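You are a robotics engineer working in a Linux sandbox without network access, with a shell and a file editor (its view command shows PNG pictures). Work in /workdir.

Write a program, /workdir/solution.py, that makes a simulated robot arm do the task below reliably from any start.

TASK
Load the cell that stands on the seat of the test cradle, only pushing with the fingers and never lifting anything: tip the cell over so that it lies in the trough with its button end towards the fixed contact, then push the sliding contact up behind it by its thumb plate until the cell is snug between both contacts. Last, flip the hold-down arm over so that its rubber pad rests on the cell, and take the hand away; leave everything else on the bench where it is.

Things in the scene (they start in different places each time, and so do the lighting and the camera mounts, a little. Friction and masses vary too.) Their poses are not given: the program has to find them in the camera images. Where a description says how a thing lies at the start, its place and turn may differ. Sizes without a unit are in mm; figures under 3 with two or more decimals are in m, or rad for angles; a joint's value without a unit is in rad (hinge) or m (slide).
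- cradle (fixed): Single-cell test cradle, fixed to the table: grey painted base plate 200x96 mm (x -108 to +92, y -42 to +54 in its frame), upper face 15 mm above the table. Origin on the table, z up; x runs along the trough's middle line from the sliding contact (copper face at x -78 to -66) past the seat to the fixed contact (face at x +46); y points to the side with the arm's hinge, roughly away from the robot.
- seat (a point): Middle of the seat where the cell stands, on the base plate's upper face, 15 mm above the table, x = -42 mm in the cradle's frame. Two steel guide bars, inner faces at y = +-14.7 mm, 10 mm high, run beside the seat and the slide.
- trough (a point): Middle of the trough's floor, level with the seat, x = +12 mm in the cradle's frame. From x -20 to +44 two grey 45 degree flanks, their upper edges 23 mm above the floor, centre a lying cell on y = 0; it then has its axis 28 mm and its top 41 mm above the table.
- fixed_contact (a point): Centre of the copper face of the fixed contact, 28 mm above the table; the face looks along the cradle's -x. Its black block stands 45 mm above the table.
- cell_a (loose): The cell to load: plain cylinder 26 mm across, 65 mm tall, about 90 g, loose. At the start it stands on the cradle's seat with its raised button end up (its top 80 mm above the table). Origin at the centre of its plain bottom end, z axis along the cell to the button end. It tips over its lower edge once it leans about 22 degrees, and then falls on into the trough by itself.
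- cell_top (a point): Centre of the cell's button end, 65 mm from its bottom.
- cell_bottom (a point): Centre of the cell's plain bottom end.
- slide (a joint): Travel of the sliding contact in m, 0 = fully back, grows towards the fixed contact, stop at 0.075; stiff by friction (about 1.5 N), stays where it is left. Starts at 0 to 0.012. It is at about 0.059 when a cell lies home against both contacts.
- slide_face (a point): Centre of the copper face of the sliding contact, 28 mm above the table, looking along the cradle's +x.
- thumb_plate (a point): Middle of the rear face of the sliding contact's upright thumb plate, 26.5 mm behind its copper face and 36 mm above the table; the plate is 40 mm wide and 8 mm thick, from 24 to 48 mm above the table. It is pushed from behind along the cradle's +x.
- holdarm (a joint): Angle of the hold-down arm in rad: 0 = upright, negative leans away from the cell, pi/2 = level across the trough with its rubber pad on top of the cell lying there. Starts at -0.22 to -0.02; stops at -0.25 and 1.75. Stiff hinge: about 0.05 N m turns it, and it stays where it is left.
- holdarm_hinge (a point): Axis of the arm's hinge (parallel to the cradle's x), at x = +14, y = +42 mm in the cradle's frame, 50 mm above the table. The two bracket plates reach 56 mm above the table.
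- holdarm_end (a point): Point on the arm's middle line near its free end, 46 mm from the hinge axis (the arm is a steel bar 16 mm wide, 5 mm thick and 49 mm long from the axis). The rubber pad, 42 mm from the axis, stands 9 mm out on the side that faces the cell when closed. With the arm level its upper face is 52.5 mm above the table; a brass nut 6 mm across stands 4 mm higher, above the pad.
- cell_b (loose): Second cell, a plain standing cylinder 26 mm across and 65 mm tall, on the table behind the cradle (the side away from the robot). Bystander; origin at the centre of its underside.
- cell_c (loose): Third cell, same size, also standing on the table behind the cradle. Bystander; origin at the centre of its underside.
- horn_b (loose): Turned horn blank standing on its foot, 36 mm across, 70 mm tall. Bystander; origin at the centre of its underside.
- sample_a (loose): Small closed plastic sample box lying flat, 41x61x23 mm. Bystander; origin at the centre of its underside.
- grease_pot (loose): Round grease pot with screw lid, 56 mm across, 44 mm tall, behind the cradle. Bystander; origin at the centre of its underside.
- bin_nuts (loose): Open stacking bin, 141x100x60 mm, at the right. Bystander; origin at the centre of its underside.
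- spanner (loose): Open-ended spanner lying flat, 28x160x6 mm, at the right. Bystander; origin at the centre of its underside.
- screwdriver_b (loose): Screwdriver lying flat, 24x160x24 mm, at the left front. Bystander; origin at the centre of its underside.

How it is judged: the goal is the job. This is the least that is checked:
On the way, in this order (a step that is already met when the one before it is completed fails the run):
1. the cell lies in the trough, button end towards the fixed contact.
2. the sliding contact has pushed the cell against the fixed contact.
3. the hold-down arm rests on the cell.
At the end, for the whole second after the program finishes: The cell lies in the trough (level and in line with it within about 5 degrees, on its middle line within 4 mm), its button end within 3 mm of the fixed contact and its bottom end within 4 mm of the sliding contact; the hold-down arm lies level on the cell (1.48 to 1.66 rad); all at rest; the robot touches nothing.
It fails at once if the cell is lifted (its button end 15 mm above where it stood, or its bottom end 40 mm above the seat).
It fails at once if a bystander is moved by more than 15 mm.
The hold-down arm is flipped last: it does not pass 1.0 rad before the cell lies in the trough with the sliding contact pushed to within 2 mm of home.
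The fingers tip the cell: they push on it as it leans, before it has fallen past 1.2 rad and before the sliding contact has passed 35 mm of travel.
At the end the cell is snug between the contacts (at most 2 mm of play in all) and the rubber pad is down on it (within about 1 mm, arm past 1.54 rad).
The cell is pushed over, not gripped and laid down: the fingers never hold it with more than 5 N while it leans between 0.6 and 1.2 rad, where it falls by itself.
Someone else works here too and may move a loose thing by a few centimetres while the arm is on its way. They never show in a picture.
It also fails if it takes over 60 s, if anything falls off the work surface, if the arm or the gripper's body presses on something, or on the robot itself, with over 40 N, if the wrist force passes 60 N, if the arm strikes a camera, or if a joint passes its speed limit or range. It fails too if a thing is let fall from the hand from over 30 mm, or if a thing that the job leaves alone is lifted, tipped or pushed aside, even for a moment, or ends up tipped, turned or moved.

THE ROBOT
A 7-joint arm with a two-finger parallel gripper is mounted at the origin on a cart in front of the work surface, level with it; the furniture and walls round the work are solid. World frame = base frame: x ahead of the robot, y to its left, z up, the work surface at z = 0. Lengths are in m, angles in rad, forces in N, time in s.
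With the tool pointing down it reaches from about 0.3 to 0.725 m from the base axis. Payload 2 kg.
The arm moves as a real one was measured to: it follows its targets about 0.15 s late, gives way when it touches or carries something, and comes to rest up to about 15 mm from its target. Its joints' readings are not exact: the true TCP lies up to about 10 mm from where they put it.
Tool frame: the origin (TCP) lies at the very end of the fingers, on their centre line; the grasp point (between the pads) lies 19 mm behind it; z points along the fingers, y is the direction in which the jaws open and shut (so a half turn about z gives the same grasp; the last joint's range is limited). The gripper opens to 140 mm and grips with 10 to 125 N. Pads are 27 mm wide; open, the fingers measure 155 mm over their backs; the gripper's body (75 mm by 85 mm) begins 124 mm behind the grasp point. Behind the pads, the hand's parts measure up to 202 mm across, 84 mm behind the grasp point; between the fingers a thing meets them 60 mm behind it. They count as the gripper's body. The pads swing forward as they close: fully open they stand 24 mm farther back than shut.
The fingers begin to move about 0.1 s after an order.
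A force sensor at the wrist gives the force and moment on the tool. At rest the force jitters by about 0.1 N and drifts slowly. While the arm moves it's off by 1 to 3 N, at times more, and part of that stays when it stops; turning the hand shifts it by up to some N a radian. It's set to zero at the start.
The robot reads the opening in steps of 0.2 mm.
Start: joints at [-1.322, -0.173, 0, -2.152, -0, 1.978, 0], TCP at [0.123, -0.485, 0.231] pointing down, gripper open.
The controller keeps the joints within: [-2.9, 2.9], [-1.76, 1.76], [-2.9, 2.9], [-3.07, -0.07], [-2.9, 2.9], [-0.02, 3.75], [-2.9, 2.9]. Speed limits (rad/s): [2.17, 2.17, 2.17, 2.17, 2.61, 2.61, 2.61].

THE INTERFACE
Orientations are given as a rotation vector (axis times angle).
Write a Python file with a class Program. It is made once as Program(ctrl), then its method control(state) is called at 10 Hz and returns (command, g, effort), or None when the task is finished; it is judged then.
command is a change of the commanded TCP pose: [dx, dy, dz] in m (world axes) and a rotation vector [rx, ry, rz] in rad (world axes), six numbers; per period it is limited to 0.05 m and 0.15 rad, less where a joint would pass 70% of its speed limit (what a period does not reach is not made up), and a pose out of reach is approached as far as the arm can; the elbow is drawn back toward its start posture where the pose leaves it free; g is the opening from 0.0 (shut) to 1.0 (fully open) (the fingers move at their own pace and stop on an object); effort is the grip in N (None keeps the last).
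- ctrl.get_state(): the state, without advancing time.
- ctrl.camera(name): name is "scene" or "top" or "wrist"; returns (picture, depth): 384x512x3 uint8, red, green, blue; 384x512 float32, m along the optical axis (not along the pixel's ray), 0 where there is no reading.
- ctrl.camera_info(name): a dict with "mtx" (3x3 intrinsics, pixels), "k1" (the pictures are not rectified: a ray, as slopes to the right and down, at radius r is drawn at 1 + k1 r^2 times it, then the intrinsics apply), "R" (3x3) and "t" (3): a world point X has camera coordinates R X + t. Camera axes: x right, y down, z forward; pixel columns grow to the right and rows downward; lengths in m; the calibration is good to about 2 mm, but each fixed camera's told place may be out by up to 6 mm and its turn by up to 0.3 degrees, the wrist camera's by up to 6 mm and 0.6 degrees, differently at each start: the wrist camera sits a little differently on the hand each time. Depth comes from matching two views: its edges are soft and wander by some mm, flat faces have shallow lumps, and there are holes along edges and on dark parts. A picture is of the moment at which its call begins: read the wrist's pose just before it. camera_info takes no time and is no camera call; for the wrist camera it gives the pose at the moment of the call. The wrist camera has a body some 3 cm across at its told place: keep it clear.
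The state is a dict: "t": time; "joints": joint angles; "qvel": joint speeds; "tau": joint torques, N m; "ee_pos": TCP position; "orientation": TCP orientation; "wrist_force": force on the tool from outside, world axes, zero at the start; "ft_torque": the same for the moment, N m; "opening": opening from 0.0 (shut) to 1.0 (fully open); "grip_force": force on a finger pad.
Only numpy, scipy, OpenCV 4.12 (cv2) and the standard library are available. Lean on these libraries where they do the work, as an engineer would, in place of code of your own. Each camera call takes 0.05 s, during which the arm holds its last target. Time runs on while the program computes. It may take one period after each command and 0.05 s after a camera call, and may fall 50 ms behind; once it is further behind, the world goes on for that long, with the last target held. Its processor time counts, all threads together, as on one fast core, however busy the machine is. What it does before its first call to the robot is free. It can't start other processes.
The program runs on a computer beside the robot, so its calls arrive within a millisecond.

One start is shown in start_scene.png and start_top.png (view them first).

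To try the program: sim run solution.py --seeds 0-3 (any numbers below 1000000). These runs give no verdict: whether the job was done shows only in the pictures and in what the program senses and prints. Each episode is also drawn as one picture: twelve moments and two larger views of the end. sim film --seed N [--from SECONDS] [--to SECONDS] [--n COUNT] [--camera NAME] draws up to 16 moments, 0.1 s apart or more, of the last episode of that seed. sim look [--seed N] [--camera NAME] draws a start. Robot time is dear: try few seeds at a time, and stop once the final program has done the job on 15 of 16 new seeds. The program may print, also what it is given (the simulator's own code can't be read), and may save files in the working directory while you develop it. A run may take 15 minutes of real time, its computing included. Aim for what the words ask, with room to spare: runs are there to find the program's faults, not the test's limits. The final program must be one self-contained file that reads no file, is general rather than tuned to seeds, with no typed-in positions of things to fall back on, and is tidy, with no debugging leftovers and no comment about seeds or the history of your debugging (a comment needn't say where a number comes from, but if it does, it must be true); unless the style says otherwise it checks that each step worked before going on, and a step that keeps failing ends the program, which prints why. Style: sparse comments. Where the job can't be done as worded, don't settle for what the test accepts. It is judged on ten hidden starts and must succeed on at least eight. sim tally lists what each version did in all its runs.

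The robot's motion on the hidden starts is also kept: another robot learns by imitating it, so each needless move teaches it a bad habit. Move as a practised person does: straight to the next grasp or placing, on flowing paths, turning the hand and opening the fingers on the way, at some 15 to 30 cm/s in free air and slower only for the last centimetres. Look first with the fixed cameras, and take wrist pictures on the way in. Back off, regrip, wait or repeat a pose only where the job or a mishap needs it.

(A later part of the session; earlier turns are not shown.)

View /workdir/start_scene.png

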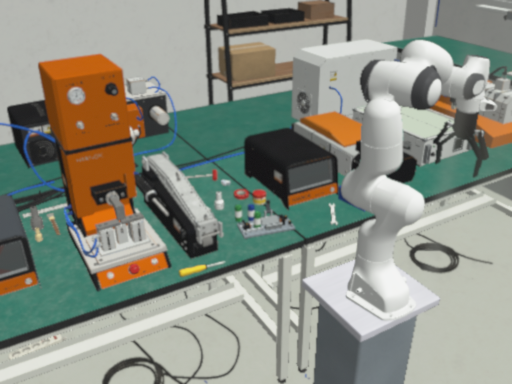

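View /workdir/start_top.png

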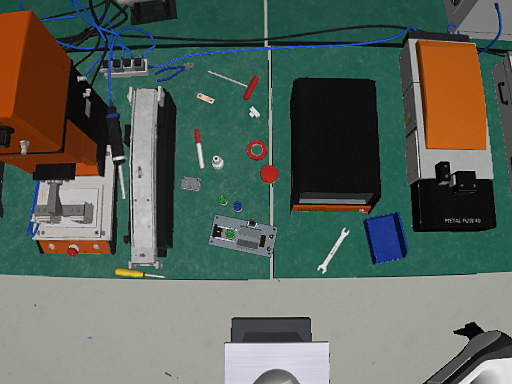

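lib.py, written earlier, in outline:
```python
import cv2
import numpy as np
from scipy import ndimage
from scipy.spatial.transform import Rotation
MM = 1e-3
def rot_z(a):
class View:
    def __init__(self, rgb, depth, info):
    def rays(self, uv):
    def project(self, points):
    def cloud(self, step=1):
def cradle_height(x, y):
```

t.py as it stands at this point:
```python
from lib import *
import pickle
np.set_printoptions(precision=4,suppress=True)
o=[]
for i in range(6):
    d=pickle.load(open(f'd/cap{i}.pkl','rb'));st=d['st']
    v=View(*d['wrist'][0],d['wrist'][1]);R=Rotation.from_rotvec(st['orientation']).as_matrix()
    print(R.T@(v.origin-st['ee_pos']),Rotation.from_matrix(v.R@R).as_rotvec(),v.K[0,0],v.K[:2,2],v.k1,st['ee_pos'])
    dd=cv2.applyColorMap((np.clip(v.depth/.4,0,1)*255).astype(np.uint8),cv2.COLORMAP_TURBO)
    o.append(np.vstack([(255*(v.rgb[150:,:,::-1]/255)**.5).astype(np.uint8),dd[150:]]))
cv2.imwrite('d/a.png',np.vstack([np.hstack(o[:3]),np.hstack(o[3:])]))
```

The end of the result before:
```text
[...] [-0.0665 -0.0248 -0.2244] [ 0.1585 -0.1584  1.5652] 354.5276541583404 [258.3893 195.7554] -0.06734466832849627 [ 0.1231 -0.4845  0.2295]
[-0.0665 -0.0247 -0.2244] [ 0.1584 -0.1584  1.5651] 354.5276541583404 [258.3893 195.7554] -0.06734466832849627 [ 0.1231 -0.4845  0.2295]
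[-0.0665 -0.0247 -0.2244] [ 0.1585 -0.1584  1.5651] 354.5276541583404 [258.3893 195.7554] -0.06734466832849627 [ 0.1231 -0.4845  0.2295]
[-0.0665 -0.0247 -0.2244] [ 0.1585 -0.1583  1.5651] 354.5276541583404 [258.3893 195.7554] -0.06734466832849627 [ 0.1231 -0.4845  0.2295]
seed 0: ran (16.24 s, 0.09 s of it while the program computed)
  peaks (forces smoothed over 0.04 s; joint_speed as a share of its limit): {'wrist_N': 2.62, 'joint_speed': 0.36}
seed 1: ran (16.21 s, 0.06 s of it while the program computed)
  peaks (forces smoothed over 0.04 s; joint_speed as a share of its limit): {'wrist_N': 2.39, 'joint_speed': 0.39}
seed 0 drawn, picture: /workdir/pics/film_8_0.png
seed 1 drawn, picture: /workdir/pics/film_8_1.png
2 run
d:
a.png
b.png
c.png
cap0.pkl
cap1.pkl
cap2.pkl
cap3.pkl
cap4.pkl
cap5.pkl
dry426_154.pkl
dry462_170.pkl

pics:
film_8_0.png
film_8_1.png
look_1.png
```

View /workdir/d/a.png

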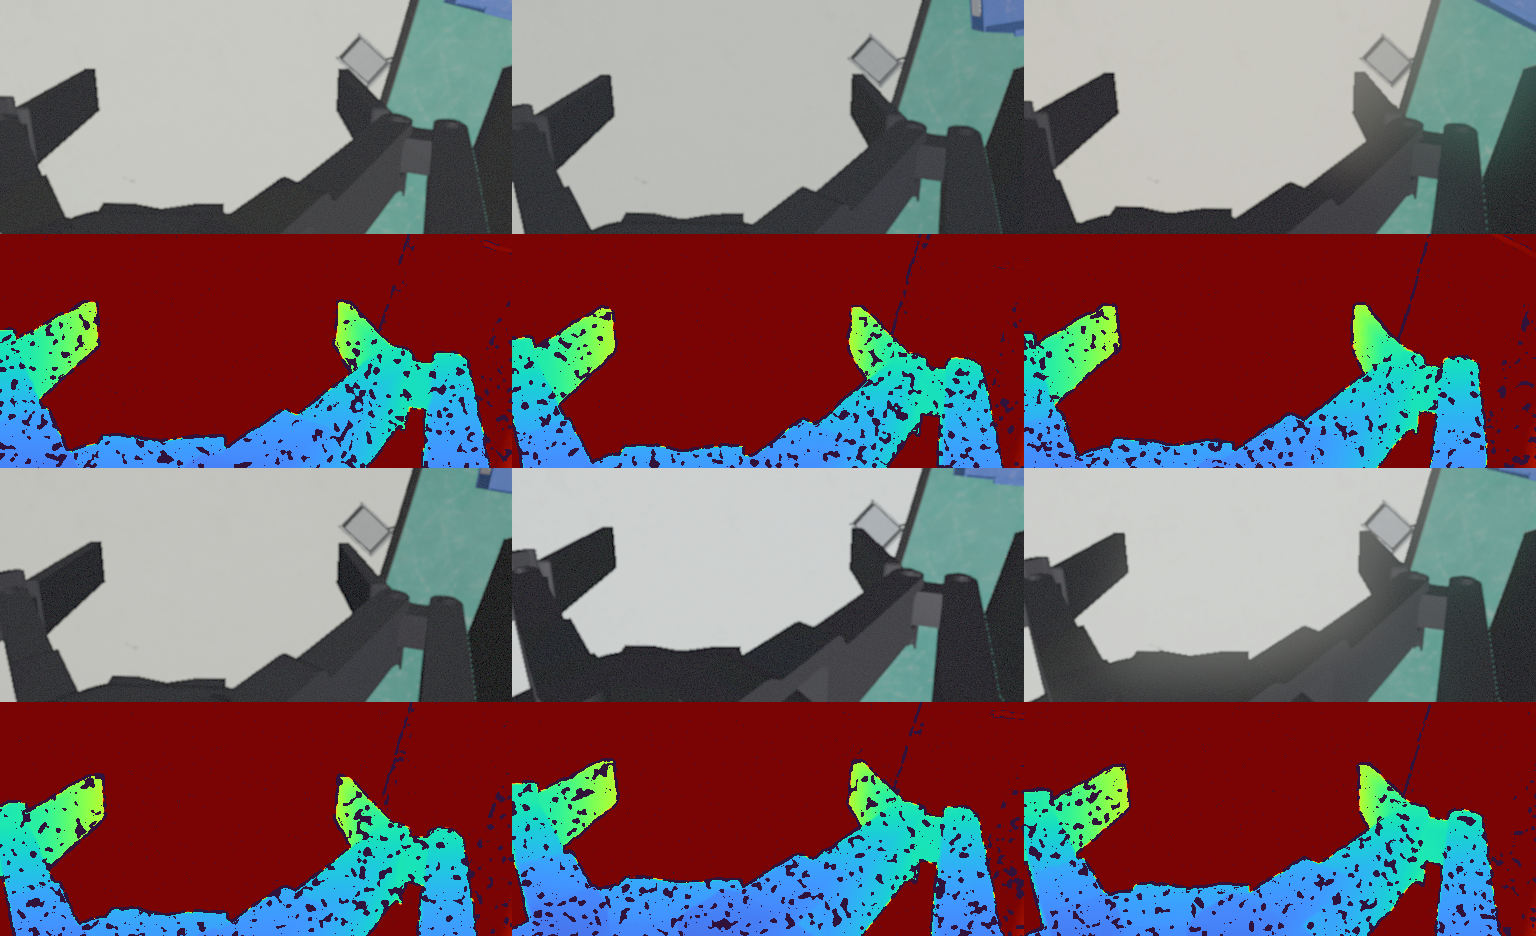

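```bash
cd /workdir; cat > t.py <<'E'
from lib import *
import pickle
np.set_printoptions(precision=1,suppress=True,linewidth=150)
for j,f in enumerate(('dry426_154','dry462_170')):
    log,pics,b=pickle.load(open(f'd/{f}.pkl','rb'))
    o=[p[2][0][...,::-1] for p in pics[1:]]
    cv2.imwrite(f'd/w{j}.png',np.vstack([np.hstack(o[i:i+3]) for i in (0,3,6,9)]))
    C=rot_z(b[2])
    if j==0:
      for (st,q,r) in log:
        print('%.2f'%st['t'],C.T@(q-np.r_[b[1],0])*1e3,C.T@(st['ee_pos']-q)*1e3,np.degrees((Rotation.from_rotvec(st['orientation'])*Rotation.from_rotvec(r).inv()).as_rotvec()@C),st['wrist_force']@C,'%.2f'%st['opening'])
E
python3 t.py
```

View /workdir/d/w0.png

View /workdir/pics/film_8_0.png

```text
Traceback (most recent call last):
  File "/workdir/t.py", line 7, in <module>
    cv2.imwrite(f'd/w{j}.png',np.vstack([np.hstack(o[i:i+3]) for i in (0,3,6,9)]))
                              ~~~~~~~~~^^^^^^^^^^^^^^^^^^^^^^^^^^^^^^^^^^^^^^^^^^
ValueError: all the input array dimensions except for the concatenation axis must match exactly, but along dimension 1, the array at index 0 has size 1536 and the array at index 3 has size 1024
```

```text
The path /workdir/d/w0.png does not exist. Please provide a valid path.
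```

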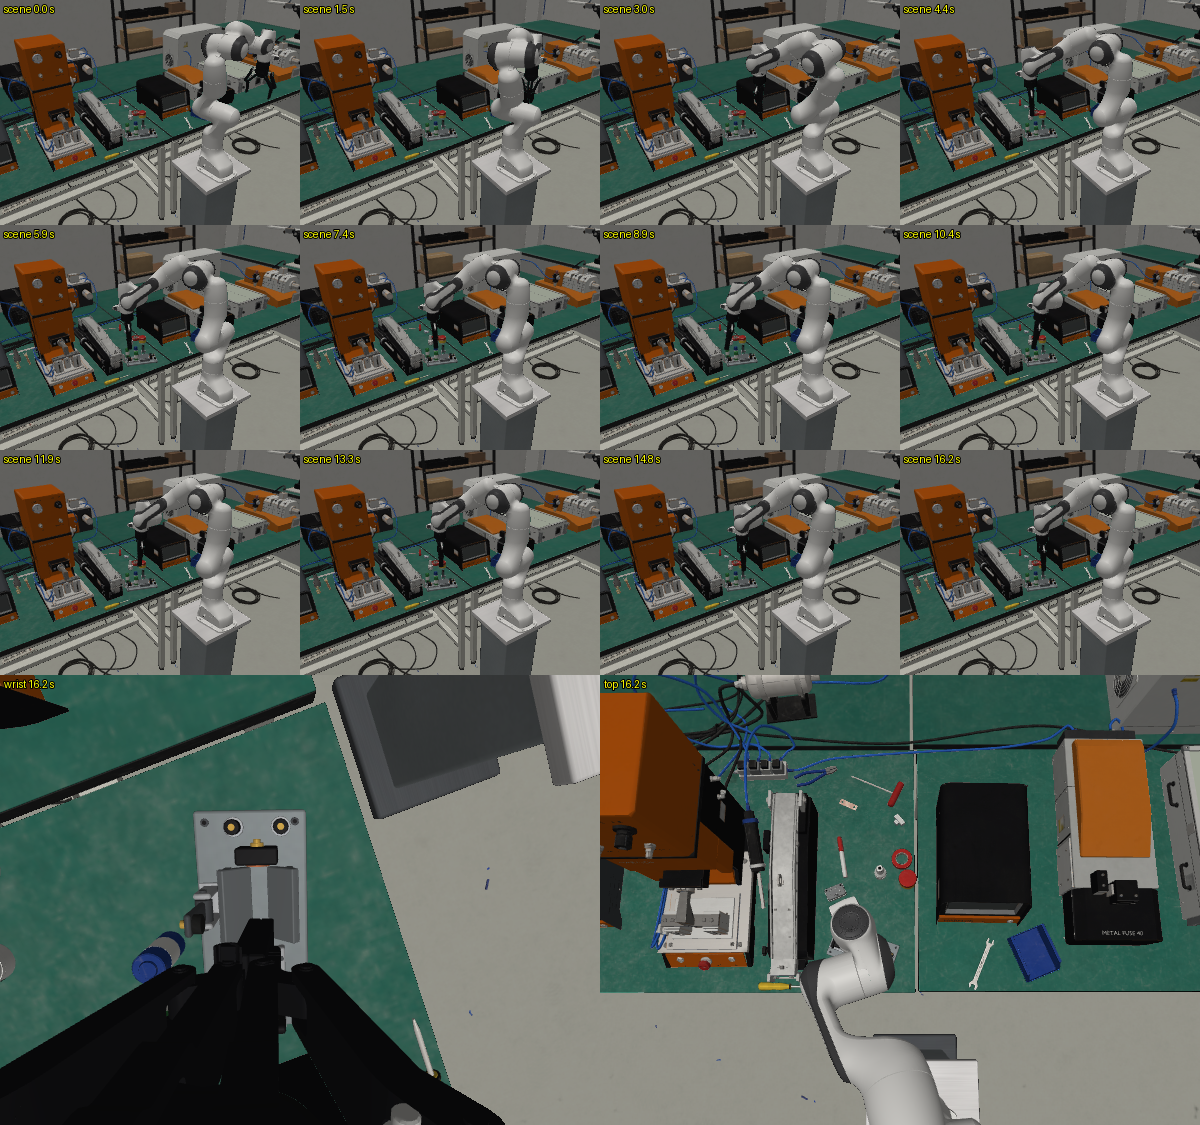

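```bash
cd /workdir; sed -i 's/pics\[1:\]/pics/' t.py; python3 t.py
```

View /workdir/d/w0.png

```text
0.16 [ 495.1 -501.9  229.4] [ 1.3 -1.2  0.1] [ 0.   0.2 -0.4] [-0.2  0.1 -0.1] 1.00
0.26 [ 491.4 -498.5  229. ] [ 5.  -4.5  0.5] [ 0.   0.2 -1.7] [-0.1 -0.1 -0.1] 1.00
0.36 [ 485.4 -493.1  228.4] [11.  -9.9  1.2] [ 0.   0.2 -3.7] [ 0.   0.3 -0. ] 0.84
0.46 [ 477.3 -485.8  227.5] [ 18.5 -16.3   1.3] [-0.   0.3 -6.2] [ 0.2 -1.   0.1] 0.66
0.56 [ 467.2 -476.6  226.4] [ 26.  -21.5   0.4] [-0.   0.5 -8.4] [-0.1  0.6  1. ] 0.48
0.66 [ 455.2 -465.8  225.1] [ 32.4 -25.6  -0.2] [ -0.1   0.8 -10.3] [ 0.6  0.1 -1.1] 0.30
0.76 [ 441.5 -453.4  223.7] [ 37.6 -29.2   0.3] [ -0.2   1.  -12.1] [-0.4  0.2 -2.2] 0.13
0.86 [ 426.2 -439.5  222. ] [ 41.9 -32.9   1.4] [ -0.3   1.  -13.7] [-0.3 -1.2 -1.3] 0.00
0.96 [ 409.4 -424.4  220.2] [ 45.4 -36.5   2.4] [ -0.5   1.1 -15.2] [ 1.   1.3 -1.1] 0.00
1.06 [ 391.4 -408.1  218.3] [ 48.6 -40.    3.1] [ -0.7   1.1 -16.5] [ 0.3 -2.2  1.2] 0.00
1.16 [ 372.3 -390.8  216.3] [ 51.9 -42.5   3.5] [ -0.9   1.1 -17.7] [ 0.6 -2.1 -2.2] 0.00
1.31 [ 352.1 -372.6  214.1] [ 46.4 -35.8   2.6] [ -0.9   1.  -15.8] [-1.3 -0.3  2.4] 0.00
1.41 [ 331.1 -353.6  211.8] [ 51.  -39.4   3.3] [ -0.9   0.6 -17.5] [-1.2  2.9 -0.6] 0.00
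1.51 [ 309.4 -334.   209.5] [ 58.8 -47.1   4.6] [ -0.9   0.3 -19.8] [-0.4 -0.6  0.8] 0.00
1.61 [ 287.1 -313.8  207.1] [ 63.  -50.    4.5] [ -0.8   0.5 -21.1] [-4.4 -0.6 -2.2] 0.00
1.76 [ 264.4 -293.3  204.7] [ 52.5 -38.4   3.1] [ -0.9   0.6 -18.2] [-0.8 -0.9 -0.1] 0.00
1.86 [ 241.4 -272.4  202.2] [ 55.1 -41.    4.1] [ -1.    0.3 -19.5] [-3.1  2.4  4. ] 0.00
1.96 [ 218.2 -251.5  199.8] [ 62.1 -48.8   5.6] [ -0.8  -0.  -21.6] [-0.6 -0.2 -0.2] 0.00
2.06 [ 195.  -230.6  197.3] [ 64.7 -51.3   5.9] [ -0.6   0.1 -22.4] [-1.6 -1.8  0.3] 0.00
2.16 [ 172.  -209.8  194.8] [ 64.  -49.7   5.7] [ -0.6  -0.  -22.6] [-2.   3.2 -1.5] 0.00
2.26 [ 149.3 -189.2  192.4] [ 61.9 -48.2   5.8] [ -0.5  -0.3 -22.5] [-2.3  4.4 -0.2] 0.00
2.36 [ 127.  -169.1  190. ] [ 59.1 -48.5   6.3] [ -0.5  -0.4 -22.2] [-2.2  0.9  1.1] 0.00
2.46 [ 105.3 -149.4  187.7] [ 55.7 -50.5   7.2] [ -0.6  -0.3 -21.9] [-1.5  1.   0.1] 0.00
2.56 [  84.2 -130.4  185.4] [ 52.2 -53.7   7.3] [ -0.6  -0.4 -21.4] [-3.9  1.2 -2. ] 0.00
2.66 [  64.1 -112.2  183.3] [ 50.6 -54.7   6.8] [ -0.2  -0.7 -20.8] [-2.3  0.9  2.6] 0.00
2.81 [ 44.9 -94.9 181.2] [ 39.6 -44.4   6.2] [  0.4  -1.  -16.5] [-2.  -0.6  2.1] 0.00
2.91 [ 26.9 -78.6 179.3] [ 39.4 -44.7   6.3] [  0.4  -0.9 -16.7] [-3.   0.1 -0.3] 0.00
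3.01 [ 10.2 -63.5 177.5] [ 42.8 -46.9   6. ] [  0.3  -0.5 -17.2] [-2.4 -1.8 -0.4] 0.00
3.16 [ -5.1 -49.7 175.9] [ 32.5 -37.2   5.6] [  0.5  -0.1 -13.9] [-0.2  0.8  0.1] 0.00
3.26 [-18.8 -37.3 174.4] [ 27.6 -35.9   5.1] [  0.4   0.4 -13.7] [-4.2  1.7 -1. ] 0.00
3.36 [-30.8 -26.4 173.1] [ 27.9 -36.6   4.4] [  0.1   0.6 -13.6] [-2.5 -2.5 -0.7] 0.00
3.51 [-40.9 -17.3 172. ] [ 19.7 -28.5   3.9] [  0.1   0.7 -10.4] [-2.9 -2.2  0.8] 0.00
3.61 [-49.1  -9.9 171.2] [ 15.9 -26.3   3.4] [-0.1  0.8 -9.5] [-3.3  0.3 -1.9] 0.00
3.71 [-55.   -4.5 170.5] [ 14.7 -24.7   2.2] [-0.3  0.7 -8.6] [-2.1 -0.3 -0.6] 0.00
3.81 [-58.7  -1.1 170.1] [ 11.1 -20.8   1.6] [-0.4  0.7 -6.9] [-1.7 -0.3 -0.1] 0.00
3.96 [-60.   0. 170.] [  1.8 -13.    0.6] [-0.5  0.6 -3.9] [-3.2 -1.3 -1.9] 0.00
4.06 [-60.   0. 170.] [-2.2 -9.5 -0.4] [-0.6  0.5 -2.4] [-3.2  0.5 -0. ] 0.00
4.16 [-60.   0. 170.] [-2.8 -7.8 -1.1] [-0.7  0.5 -1.7] [-2.3 -0.3  0.3] 0.00
4.26 [-60.   0. 170.] [-2.3 -7.1 -1.3] [-0.8  0.6 -1.4] [-1.6 -0.6 -0.1] 0.00
4.36 [-60.   0. 170.] [-2.  -6.9 -1.1] [-0.8  0.6 -1.3] [-2.3 -0.5  0.2] 0.00
4.46 [-60.   0. 170.] [-2.2 -6.9 -0.7] [-0.7  0.6 -1.1] [-2.1 -1.1  0.1] 0.00
4.56 [-60.9   0.  167.6] [-1.5 -6.8  1.9] [-0.7  0.6 -1. ] [-2.3 -0.6 -0. ] 0.00
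4.66 [-63.1   0.  161.4] [ 0.7 -6.8  8.4] [-0.7  0.6 -0.9] [-1.8 -0.7 -0.1] 0.00
4.76 [-66.3   0.  152.6] [ 3.6 -7.1 16.6] [-0.8  0.6 -0.7] [-1.5 -0.5  0.5] 0.00
4.86 [-70.    0.  142.5] [ 5.6 -7.4 24.2] [-1.   0.7 -0.5] [-2.1 -0.2  1.1] 0.00
4.96 [-73.7   0.  132.4] [ 6.1 -7.  28. ] [-1.1  0.8 -0.1] [-1.3 -2.   0.8] 0.00
5.06 [-76.9   0.  123.6] [ 5.5 -7.1 26.5] [-1.3  0.9  0.4] [-2.7 -1.9  0.4] 0.00
5.16 [-79.1   0.  117.4] [ 4.  -7.5 21.1] [-1.4  0.9  0.7] [-1.  -1.3  0.4] 0.00
5.26 [-80.   0. 115.] [ 1.3 -7.5 13.1] [-1.5  0.9  0.9] [-3.3 -0.4 -2.1] 0.00
5.36 [-80.   0. 115.] [-1.5 -7.3  5.2] [-1.6  0.9  0.9] [-1.4 -1.  -0.4] 0.00
5.46 [-80.   0. 115.] [-3.1 -6.9  0.7] [-1.6  0.9  0.9] [-2.2 -0.7 -0.5] 0.00
5.56 [-80.   0. 115.] [-3.3 -6.3 -0.4] [-1.5  0.9  0.9] [-2.  0. -0.] 0.00
5.71 [-80.   0. 115.] [-2.9 -5.9 -0.2] [-1.5  0.9  0.9] [-2.2 -0.9 -0.1] 0.00
5.81 [-80.   0. 115.] [-2.8 -5.8 -0.1] [-1.5  0.9  0.9] [-2.2 -1.1  0.2] 0.00
5.91 [-78.9   0.  115. ] [-4.1 -5.8  0. ] [-1.4  0.9  0.9] [-2.5 -0.9 -0. ] 0.00
6.01 [-75.8   0.  115. ] [-7.2 -5.8  0.1] [-1.4  0.9  0.9] [-2.5 -1.   0.1] 0.00
6.11 [-71.4   0.  115. ] [-11.1  -5.7   0.2] [-1.4  0.9  0.9] [-3.  -0.9  0.1] 0.00
6.21 [-65.9   0.  115. ] [-14.5  -5.3   0.3] [-1.4  0.9  0.8] [-3.1 -0.9  0.6] 0.00
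6.31 [-60.   0. 115.] [-16.5  -4.6   0.4] [-1.4  0.8  0.4] [-2.5 -0.5 -0.2] 0.00
6.41 [-54.1   0.  115. ] [-17.   -4.2   0.2] [-1.4  0.7 -0. ] [-3.  -0.1  0.9] 0.00
6.51 [-48.6   0.  115. ] [-16.4  -3.9  -0.3] [-1.5  0.7 -0.5] [-1.7 -0.2 -0. ] 0.00
6.61 [-44.2   0.  115. ] [-14.9  -3.8  -0.6] [-1.5  0.6 -1. ] [-2.5 -0.8 -0.8] 0.00
6.71 [-41.1   0.  115. ] [-12.4  -3.6  -1. ] [-1.5  0.6 -1.2] [-1.4 -2.3  1.3] 0.00
6.81 [-40.   0. 115.] [-8.7 -3.4 -1.2] [-1.6  0.6 -1.2] [-2.7 -0.2 -0.9] 0.00
6.91 [-40.   0. 115.] [-5.  -3.3 -1.3] [-1.6  0.6 -1.2] [-2.1 -1.  -0.4] 0.00
7.01 [-40.   0. 115.] [-3.  -3.3 -1.4] [-1.6  0.6 -1.2] [-1.7 -0.5  0.1] 0.00
7.11 [-40.   0. 115.] [-2.6 -3.3 -1.4] [-1.6  0.6 -1.2] [-2.4 -0.2  0.3] 0.00
7.26 [-40.   0. 115.] [-3.4 -3.3 -1.4] [-1.6  0.6 -1.1] [-2.1 -0.8 -0. ] 0.00
7.36 [-40.   0. 115.] [-3.5 -3.4 -1.4] [-1.6  0.6 -1.1] [-2.1 -1.   0.4] 0.00
7.46 [-41.7   0.  115. ] [-1.6 -3.3 -1.4] [-1.6  0.2 -1. ] [-2.  -0.7  0.5] 0.00
7.56 [-46.2   0.  115. ] [ 3.  -3.3 -1.4] [-1.6 -0.9 -1. ] [-2.1 -0.9  0.1] 0.00
7.66 [-53.   0. 115.] [ 9.7 -3.3 -1.4] [-1.6 -2.6 -1. ] [-2.3 -1.3  0.4] 0.00
7.76 [-61.1   0.  115. ] [17.7 -3.4 -1.4] [-1.6 -4.5 -0.8] [-1.4 -0.7  0.7] 0.00
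7.86 [-70.   0. 115.] [23.4 -3.6 -1.5] [-1.7 -5.9 -0.6] [-2.4 -1.  -0.3] 0.00
7.96 [-78.9   0.  115. ] [25.7 -3.9 -1.5] [-1.7 -6.5 -0.5] [-2.5  0.6  0.8] 0.00
8.06 [-87.   0. 115.] [25.7 -4.3 -1.5] [-1.8 -6.5 -0.4] [-4.5 -0.9  0.3] 0.00
8.16 [-93.8   0.  115. ] [23.8 -4.7 -1.2] [-1.8 -5.9 -0.3] [-1.2  0.6 -0.2] 0.00
8.26 [-98.3   0.  115. ] [19.8 -5.2 -0.9] [-1.8 -4.9 -0.3] [-1.6 -1.3  0.1] 0.00
8.36 [-100.    0.  115.] [13.8 -5.7 -0.4] [-1.7 -3.4 -0.3] [-2.  -1.4 -0. ] 0.00
8.46 [-100.    0.  115.] [ 8. -6.  0.] [-1.7 -1.9 -0.2] [-2.  -0.5 -0.1] 0.00
8.56 [-100.    0.  115.] [ 4.5 -6.1  0.4] [-1.6 -1.  -0.2] [-2.1 -0.8 -0.1] 0.00
8.66 [-100.    0.  115.] [ 3.1 -6.1  0.6] [-1.6 -0.7 -0.2] [-2. -1.  0.] 0.00
8.81 [-100.    0.  115.] [ 2.5 -6.   0.7] [-1.6 -0.6 -0.2] [-2.1 -0.4  0.3] 0.00
8.91 [-100.    0.  115.] [ 2.3 -6.1  0.7] [-1.6 -0.6 -0.2] [-1.9 -0.8  0.1] 0.00
9.01 [-99.4   0.  115. ] [ 1.7 -6.   0.8] [-1.6 -0.6 -0.2] [-2.  -0.9  0.4] 0.00
9.11 [-97.6   0.  115. ] [-0.1 -6.1  0.7] [-1.6 -0.6 -0.3] [-1.7 -0.6  0.4] 0.00
9.21 [-94.8   0.  115. ] [-2.6 -6.   0.8] [-1.6 -0.5 -0.3] [-2.1 -0.7  0.7] 0.00
9.31 [-91.2   0.  115. ] [-5.2 -5.8  0.8] [-1.5 -0.5 -0.3] [-2.6 -0.4  0.2] 0.00
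9.41 [-87.   0. 115.] [-7.5 -5.4  0.8] [-1.5 -0.5 -0.3] [-2.7 -0.6 -0.2] 0.00
9.51 [-82.4   0.  115. ] [-9.3 -4.9  0.7] [-1.4 -0.4 -0.4] [-2.2 -0.8  0.2] 0.00
9.61 [-77.5   0.  115. ] [-10.8  -4.5   0.6] [-1.4 -0.3 -0.4] [-2.6 -0.8  0.5] 0.00
9.71 [-72.5   0.  115. ] [-12.1  -3.9   0.6] [-1.3 -0.2 -0.5] [-2.4 -0.2  0.9] 0.00
9.81 [-67.6   0.  115. ] [-13.1  -3.3   0.6] [-1.1 -0.1 -0.5] [-1.4 -0.4  1.2] 0.00
9.91 [-63.   0. 115.] [-13.4  -2.6   0.6] [-1.  -0.  -0.6] [-2.2 -0.9  0.1] 0.00
10.01 [-58.8   0.  115. ] [-12.9  -1.9   0.5] [-0.9  0.  -0.7] [-2.1 -0.2  0.4] 0.00
10.11 [-55.2   0.  115. ] [-11.8  -1.2   0.6] [-0.7  0.1 -0.7] [-2.  -0.5  1.1] 0.00
10.21 [-52.4   0.  115. ] [-10.3  -0.6   0.6] [-0.6  0.1 -0.8] [-1.5 -0.4  1. ] 0.00
10.31 [-50.6   0.  115. ] [-8.5 -0.1  0.6] [-0.5  0.2 -0.8] [-1.2  0.1  0.3] 0.00
10.41 [-50.   0. 115.] [-6.1  0.3  0.6] [-0.4  0.2 -0.9] [-1.7 -0.5  0.3] 0.00
10.51 [-50.   0. 115.] [-4.1  0.5  0.6] [-0.3  0.2 -0.9] [-1.5  0.2  0.3] 0.00
10.61 [-50.   0. 115.] [-3.1  0.7  0.6] [-0.3  0.2 -0.9] [-1.9 -0.1 -0.1] 0.00
10.71 [-50.   0. 115.] [-2.8  0.7  0.6] [-0.3  0.2 -0.9] [-2.1 -0.2  0.1] 0.00
10.81 [-50.   0. 115.] [-2.8  0.6  0.6] [-0.3  0.2 -0.9] [-2.1 -0.6  0.1] 0.00
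10.91 [-50.   0. 115.] [-2.8  0.7  0.6] [-0.3  0.2 -0.9] [-2.  -0.2  0.2] 0.00
11.01 [-48.2   1.9 115.4] [-4.6 -1.2  0.2] [-0.3  0.6 -0.9] [-2.  -0.5  0. ] 0.00
11.11 [-43.3   7.1 116.6] [-9.4 -6.4 -1. ] [-0.3  1.8 -0.9] [-2.2 -0.2  0.3] 0.00
11.21 [-36.2  14.7 118.2] [-16.4 -14.   -2.6] [-0.3  3.4 -0.9] [-2.  -0.4  0.5] 0.00
11.31 [-27.5  23.9 120.3] [-22.9 -22.7  -4.4] [-0.2  5.1 -0.6] [-3.4 -1.1  0. ] 0.00
11.41 [-18.   34.  122.5] [-26.9 -28.1  -4.2] [0.2 6.3 0.1] [-2.  -0.5 -2. ] 0.00
11.51 [ -8.5  44.1 124.7] [-28.6 -29.5  -2.9] [0.7 6.9 0.6] [-0.5 -0.9 -1. ] 0.00
11.61 [  0.2  53.3 126.8] [-28.8 -28.2  -2. ] [1.  6.9 0.7] [-2.4 -2.3  0.1] 0.00
11.71 [  7.3  60.9 128.4] [-27.2 -24.7  -1.8] [1.2 6.3 0.8] [-0.8 -1.3 -0.2] 0.00
11.81 [ 12.2  66.1 129.6] [-23.4 -18.9  -1.9] [1.3 5.3 0.9] [-2.6 -0.2  0.3] 0.00
11.91 [ 14.  68. 130.] [-17.1 -10.7  -1.7] [1.5 3.9 0.9] [-3.1 -0.8  1.8] 0.00
12.01 [ 14.  68. 130.] [-10.8  -2.9  -1.5] [1.5 2.5 0.9] [-0.1  0.9 -0.1] 0.00
12.11 [ 14.  68. 130.] [-7.1  1.3 -1.7] [1.4 1.6 0.9] [-2.3  0.1 -0.9] 0.00
12.21 [ 14.  68. 130.] [-5.6  2.6 -2.1] [1.2 1.3 0.9] [-2.6 -0.2  0.4] 0.00
12.36 [ 14.  68. 130.] [-4.9  2.3 -2.2] [1.1 1.2 0.9] [-2.3 -0.6  0.3] 0.00
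12.46 [ 14.  68. 130.] [-4.8  2.2 -2.2] [1.1 1.2 0.9] [-2.2 -1.   0.4] 0.00
12.56 [ 14.   67.1 129.9] [-4.8  3.1 -2.2] [1.1 1.2 0.9] [-2.2 -0.6  0.3] 0.00
12.66 [ 14.   64.7 129.8] [-4.8  5.5 -2. ] [1.1 1.2 0.9] [-2.4 -1.   0.5] 0.00
12.76 [ 14.   60.9 129.5] [-4.8  9.1 -1.7] [1.1 1.2 0.9] [-2.5 -1.   0.8] 0.00
12.86 [ 14.   56.1 129.1] [-4.7 13.2 -1.6] [1.  1.2 0.9] [-2.4 -0.7  0.2] 0.00
12.96 [ 14.   50.4 128.7] [-4.6 17.6 -1.5] [0.8 1.2 0.9] [-2.4 -0.   0.8] 0.00
13.06 [ 14.   44.1 128.2] [-4.5 21.9 -2.1] [0.5 1.2 0.9] [-2.5 -0.4  0.4] 0.00
13.16 [ 14.   37.4 127.7] [-4.4 24.4 -3.5] [0.2 1.2 0.9] [-2.6 -0.8  0.4] 0.00
13.26 [ 14.   30.6 127.3] [-4.3 25.  -4.3] [-0.1  1.2  0.9] [-2.8  0.9 -0.6] 0.00
13.36 [ 14.   23.9 126.8] [-4.4 24.5 -4. ] [-0.2  1.2  0.9] [-2.   0.   0.1] 0.00
13.46 [ 14.   17.6 126.3] [-4.6 23.  -3.4] [-0.4  1.2  0.9] [-1.5 -0.7  0.5] 0.00
13.56 [ 14.   11.9 125.9] [-4.7 20.8 -2.9] [-0.5  1.3  0.9] [-1.7 -0.8  1. ] 0.00
13.66 [ 14.    7.1 125.5] [-4.8 18.  -2.7] [-0.7  1.3  0.9] [-1.7  0.4  0.4] 0.00
13.76 [ 14.    3.3 125.2] [-4.8 14.7 -2.7] [-0.8  1.3  0.9] [-1.9 -0.   0.3] 0.00
13.86 [ 14.    0.9 125.1] [-4.9 11.  -2.7] [-0.9  1.3  0.9] [-2.3 -0.3 -1.1] 0.00
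13.96 [ 14.  -0. 125.] [-5.   6.8 -2.7] [-1.   1.3  0.9] [-3.  -0.8  0.5] 0.00
14.06 [ 14.  -0. 125.] [-5.1  3.1 -2.6] [-1.   1.3  0.9] [-2.  -0.6  0.1] 0.00
14.16 [ 14.  -0. 125.] [-5.1  0.8 -2.4] [-1.   1.3  0.9] [-2.4 -0.3  0.8] 0.00
14.26 [ 14.  -0. 125.] [-5.2 -0.1 -2.1] [-1.   1.3  0.9] [-1.8 -0.7  0.5] 0.00
14.36 [ 14.  -0. 125.] [-5.1 -0.1 -2.1] [-1.   1.3  0.9] [-2.3 -0.7  0.2] 0.00
14.46 [ 14.  -0. 125.] [-5.1 -0.1 -2.1] [-1.   1.3  0.9] [-2.4 -0.5 -0.2] 0.00
14.56 [ 14.  -0. 125.] [-5.1 -0.2 -2.1] [-1.   1.3  0.9] [-2.5 -0.4  0. ] 0.00
14.66 [ 14.  -0. 125.] [-5.1 -0.1 -2.1] [-1.   1.3  0.9] [-2.4 -0.5 -0.1] 0.00
14.76 [ 14.  -0. 125.] [-5.  -0.1 -2.1] [-1.   1.3  0.9] [-2.6 -0.3 -0.1] 0.00
```

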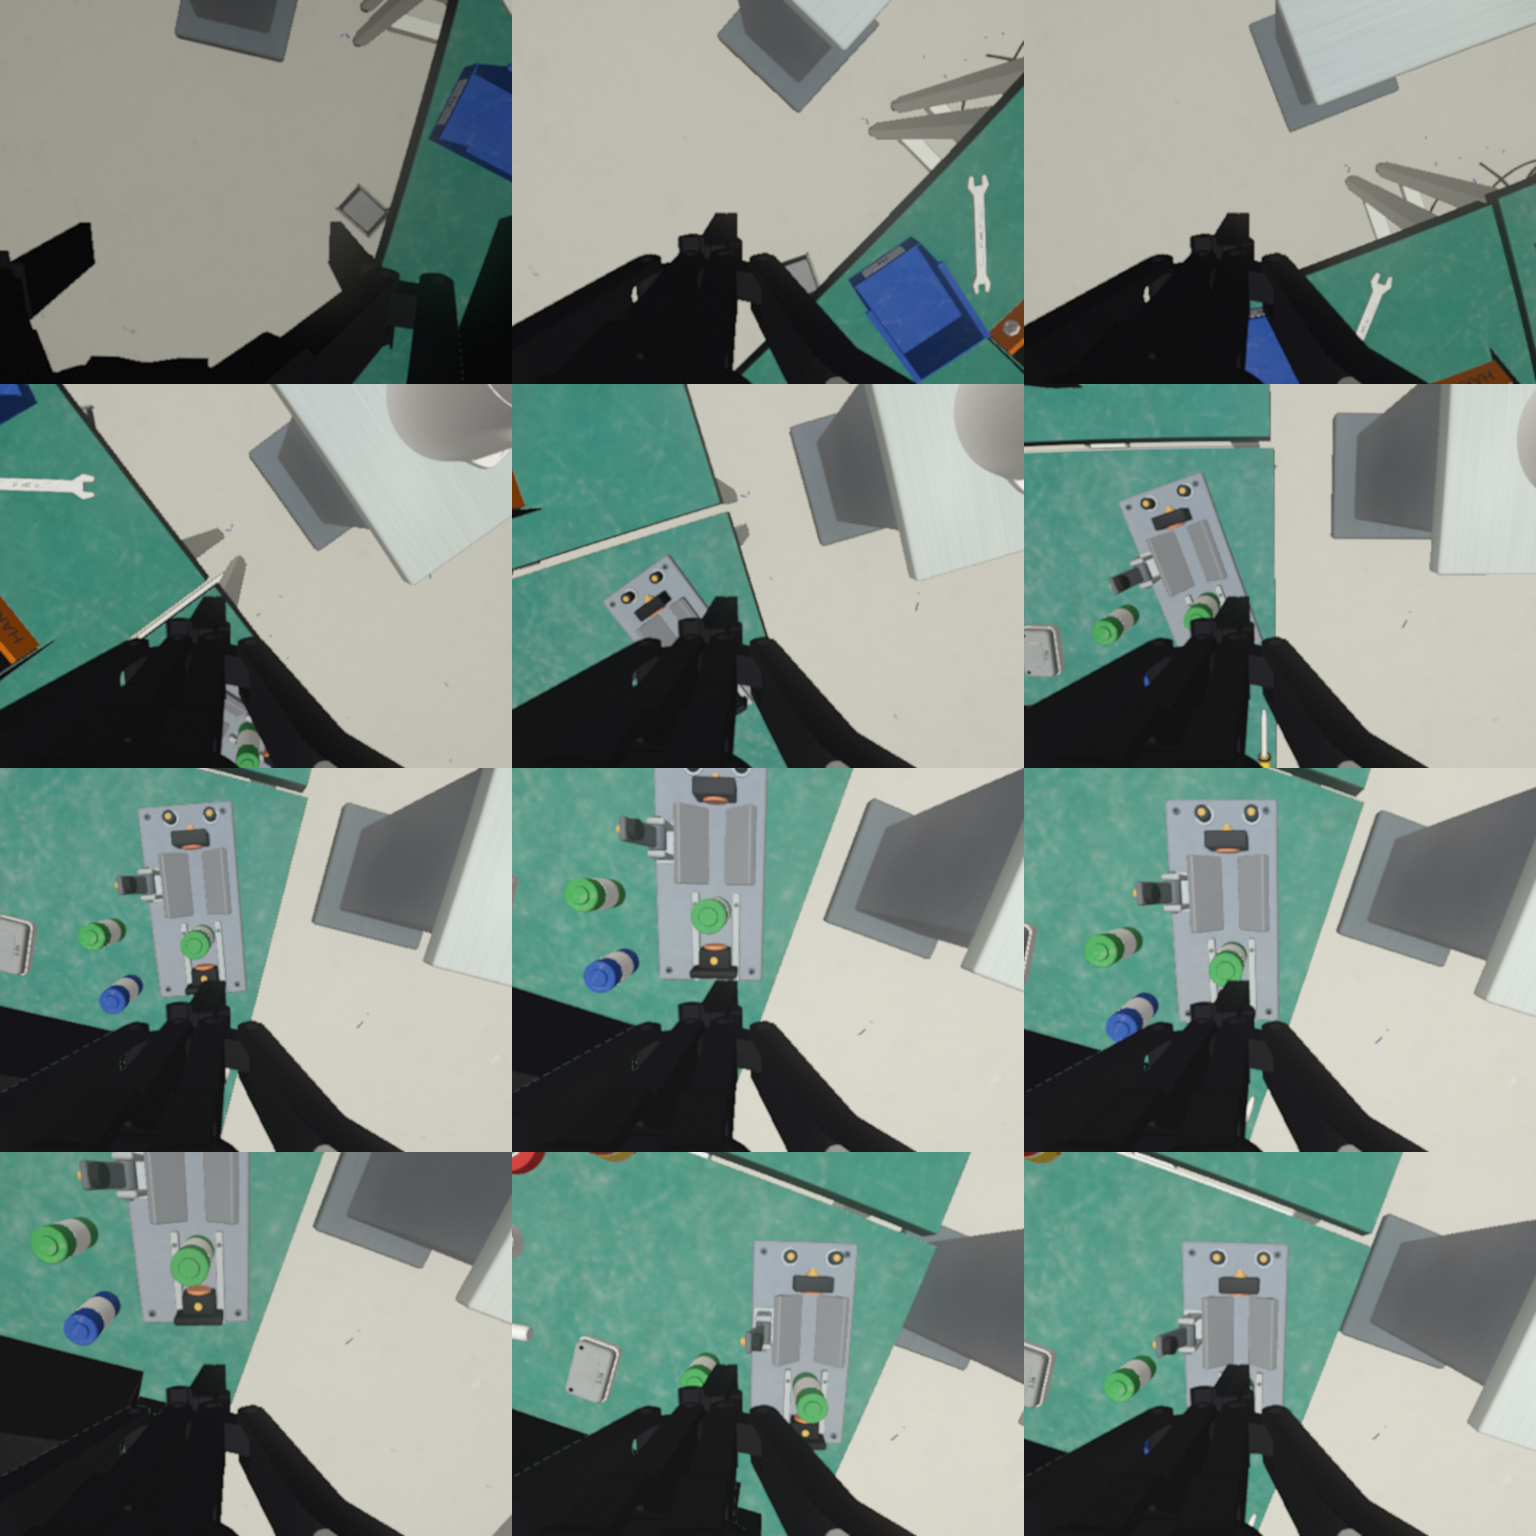

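```bash
cd /workdir; cat >> lib.py <<'E'

from scipy.optimize import least_squares

def edge_points(view, image, start, end, inside, reach, count=12):
    """Samples of a model edge, the pixels near them where the image rises most going outwards, and the normals."""
    pts = np.linspace(start, end, count + 2)[1:-1]
    uv = view.project(pts)
    along = np.gradient(uv, axis=0)
    normal = along[:, ::-1] * [1, -1] / np.linalg.norm(along, axis=1, keepdims=True)
    normal *= np.sign(normal[0] @ (uv[0] - view.project(inside)))
    offsets = np.arange(-reach, reach + 0.1, 0.25)
    grid = uv[:, None] + offsets[:, None] * normal[:, None]
    profile = ndimage.map_coordinates(image, [grid[..., 1], grid[..., 0]], order=1, cval=np.nan)
    slope = np.nan_to_num(ndimage.gaussian_filter1d(profile, 3, order=1, axis=1))
    peak = slope.argmax(1)
    rows = np.arange(count)
    ok = (slope[rows, peak] > 0.4 * np.percentile(slope.max(1), 75)) & (peak > 0) & (peak < len(offsets) - 1)
    return pts[ok], grid[rows, peak][ok], normal[ok], slope[rows,peak][ok]
E
cat > t.py <<'E'
from lib import *
import pickle
np.set_printoptions(precision=2,suppress=True,linewidth=150)
def tv(st,ci,pic):
    v=View(*pic,ci);R=Rotation.from_rotvec(st['orientation']).as_matrix()
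    v.origin=R.T@(v.origin-st['ee_pos']);v.R=v.R@R;return v
def edges(opened):
    if opened:
        E=[]
        for s in (1,-1):
            a,b,c=[-13.5,70*s,-24],[13.5,70*s,-24],[-13.5,77.5*s,-24]
            ins=[-5,74*s,-34]
            E+=[(a,b,ins),(a,c,ins),(b,[13.5,70*s,-44],ins),(c,[-13.5,77.5*s,-54],ins)]
    else:
        ins=[-13.5,0,-15]
        E=[([-13.5,-7.5,0],[-13.5,7.5,0],ins),([-13.5,7.5,0],[-13.5,7.5,-30],ins),([-13.5,-7.5,0],[-13.5,-7.5,-30],ins)]
    return np.array(E)*MM
def fit(vs):
    for reach in (16,6,3):
        M=[]
        for v,op in vs:
            g=v.rgb.astype(np.float32).mean(2)
            e=[edge_points(v,g,*e,reach,8) for e in edges(op)]
            M.append([np.concatenate(k) for k in zip(*e)])
        f=lambda d:np.concatenate([((v.project(p+d*MM)-uv)*n).sum(1) for (v,_),(p,uv,n,_) in zip(vs,M)])
        r=least_squares(f,np.zeros(3),loss='cauchy',f_scale=reach/5)
        for v,_ in vs: v.origin=v.origin-r.x*MM
    print(vs[0][0].origin*1e3-[-66.5,-24.7,-224.4],np.std(r.fun),len(r.fun))
def draw(v,op,box):
    x0,y0,w,h=box;im=cv2.resize((255*(v.rgb[y0:y0+h,x0:x0+w,::-1]/255)**.6).astype(np.uint8),None,fx=4,fy=4,interpolation=cv2.INTER_CUBIC)
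    for a,b,_ in edges(op):
        p=(v.project(np.array([a,b]))-[x0,y0]+.5)*4-.5;cv2.line(im,*[tuple((k*16).astype(int)) for k in p],(0,0,255),1,cv2.LINE_AA,4)
    return im
o=[]
for i in range(6):
    d=pickle.load(open(f'd/cap{i}.pkl','rb'));v=tv(d['st'],d['wrist'][1],d['wrist'][0]);fit([(v,1)])
    P=v.cloud()*1e3;m=(abs(abs(P[:,1])-70)<5)&(abs(P[:,0])<9)&(P[:,2]>-60)&(P[:,2]<-30);print('  depth y',np.median(P[m&(P[:,1]>0),1]),np.median(P[m&(P[:,1]<0),1]))
    if i in (0,2,5): o.append(np.hstack([draw(v,1,(30,200,100,90)),draw(v,1,(300,200,100,90))]))
q=[]
for f in ('dry426_154','dry462_170'):
    log,pics,b=pickle.load(open(f'd/{f}.pkl','rb'))
    v=tv(*pics[0]);fit([(v,1)]);w=tv(*pics[2]);w.origin=v.origin;q.append(draw(w,0,(160,190,100,90)))
    P=w.cloud()*1e3;m=(abs(P[:,1])<5)&(P[:,2]>-40)&(P[:,2]<-5);print('  depth x',np.median(P[m,0]))
    fit([(tv(*pics[0]),1),(tv(*pics[2]),0)])
o.append(np.hstack(q))
cv2.imwrite('d/a.png',np.vstack([np.hstack(o[:2]),np.hstack(o[2:])]))
E
python3 t.py
```

View /workdir/d/a.png

```text
[-0.24  0.12  5.25] 0.8005417910372543 64
  depth y 70.12700581540773 -70.0502276264938
[-4.06  1.43  4.18] 0.9719680958630176 64
  depth y 69.79770749551015 -70.15260151647243
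[-3.27 -4.03  2.94] 0.9971734652920999 64
  depth y 69.89161105832048 -70.0460018952312
[-4.68  1.48  1.22] 0.8961630998139056 64
  depth y 70.5737984375461 -69.37254996652251
[4.05 1.83 0.34] 0.9138457330257808 64
  depth y 70.31093346496196 -69.76340014526662
[ 1.67  0.19 -1.96] 1.05139589943349 64
  depth y 70.15990884548184 -70.06916279125272
[-3.3  -4.03  2.94] 1.0211522807885547 64
  depth x -14.395465273011832
[-3.52 -3.72  2.29] 1.0477745810783416 88
[-4.04  1.41  4.16] 0.9545178591334699 64
  depth x -13.949223674440208
[-3.96  1.5   4.15] 0.9416168147063526 88
```

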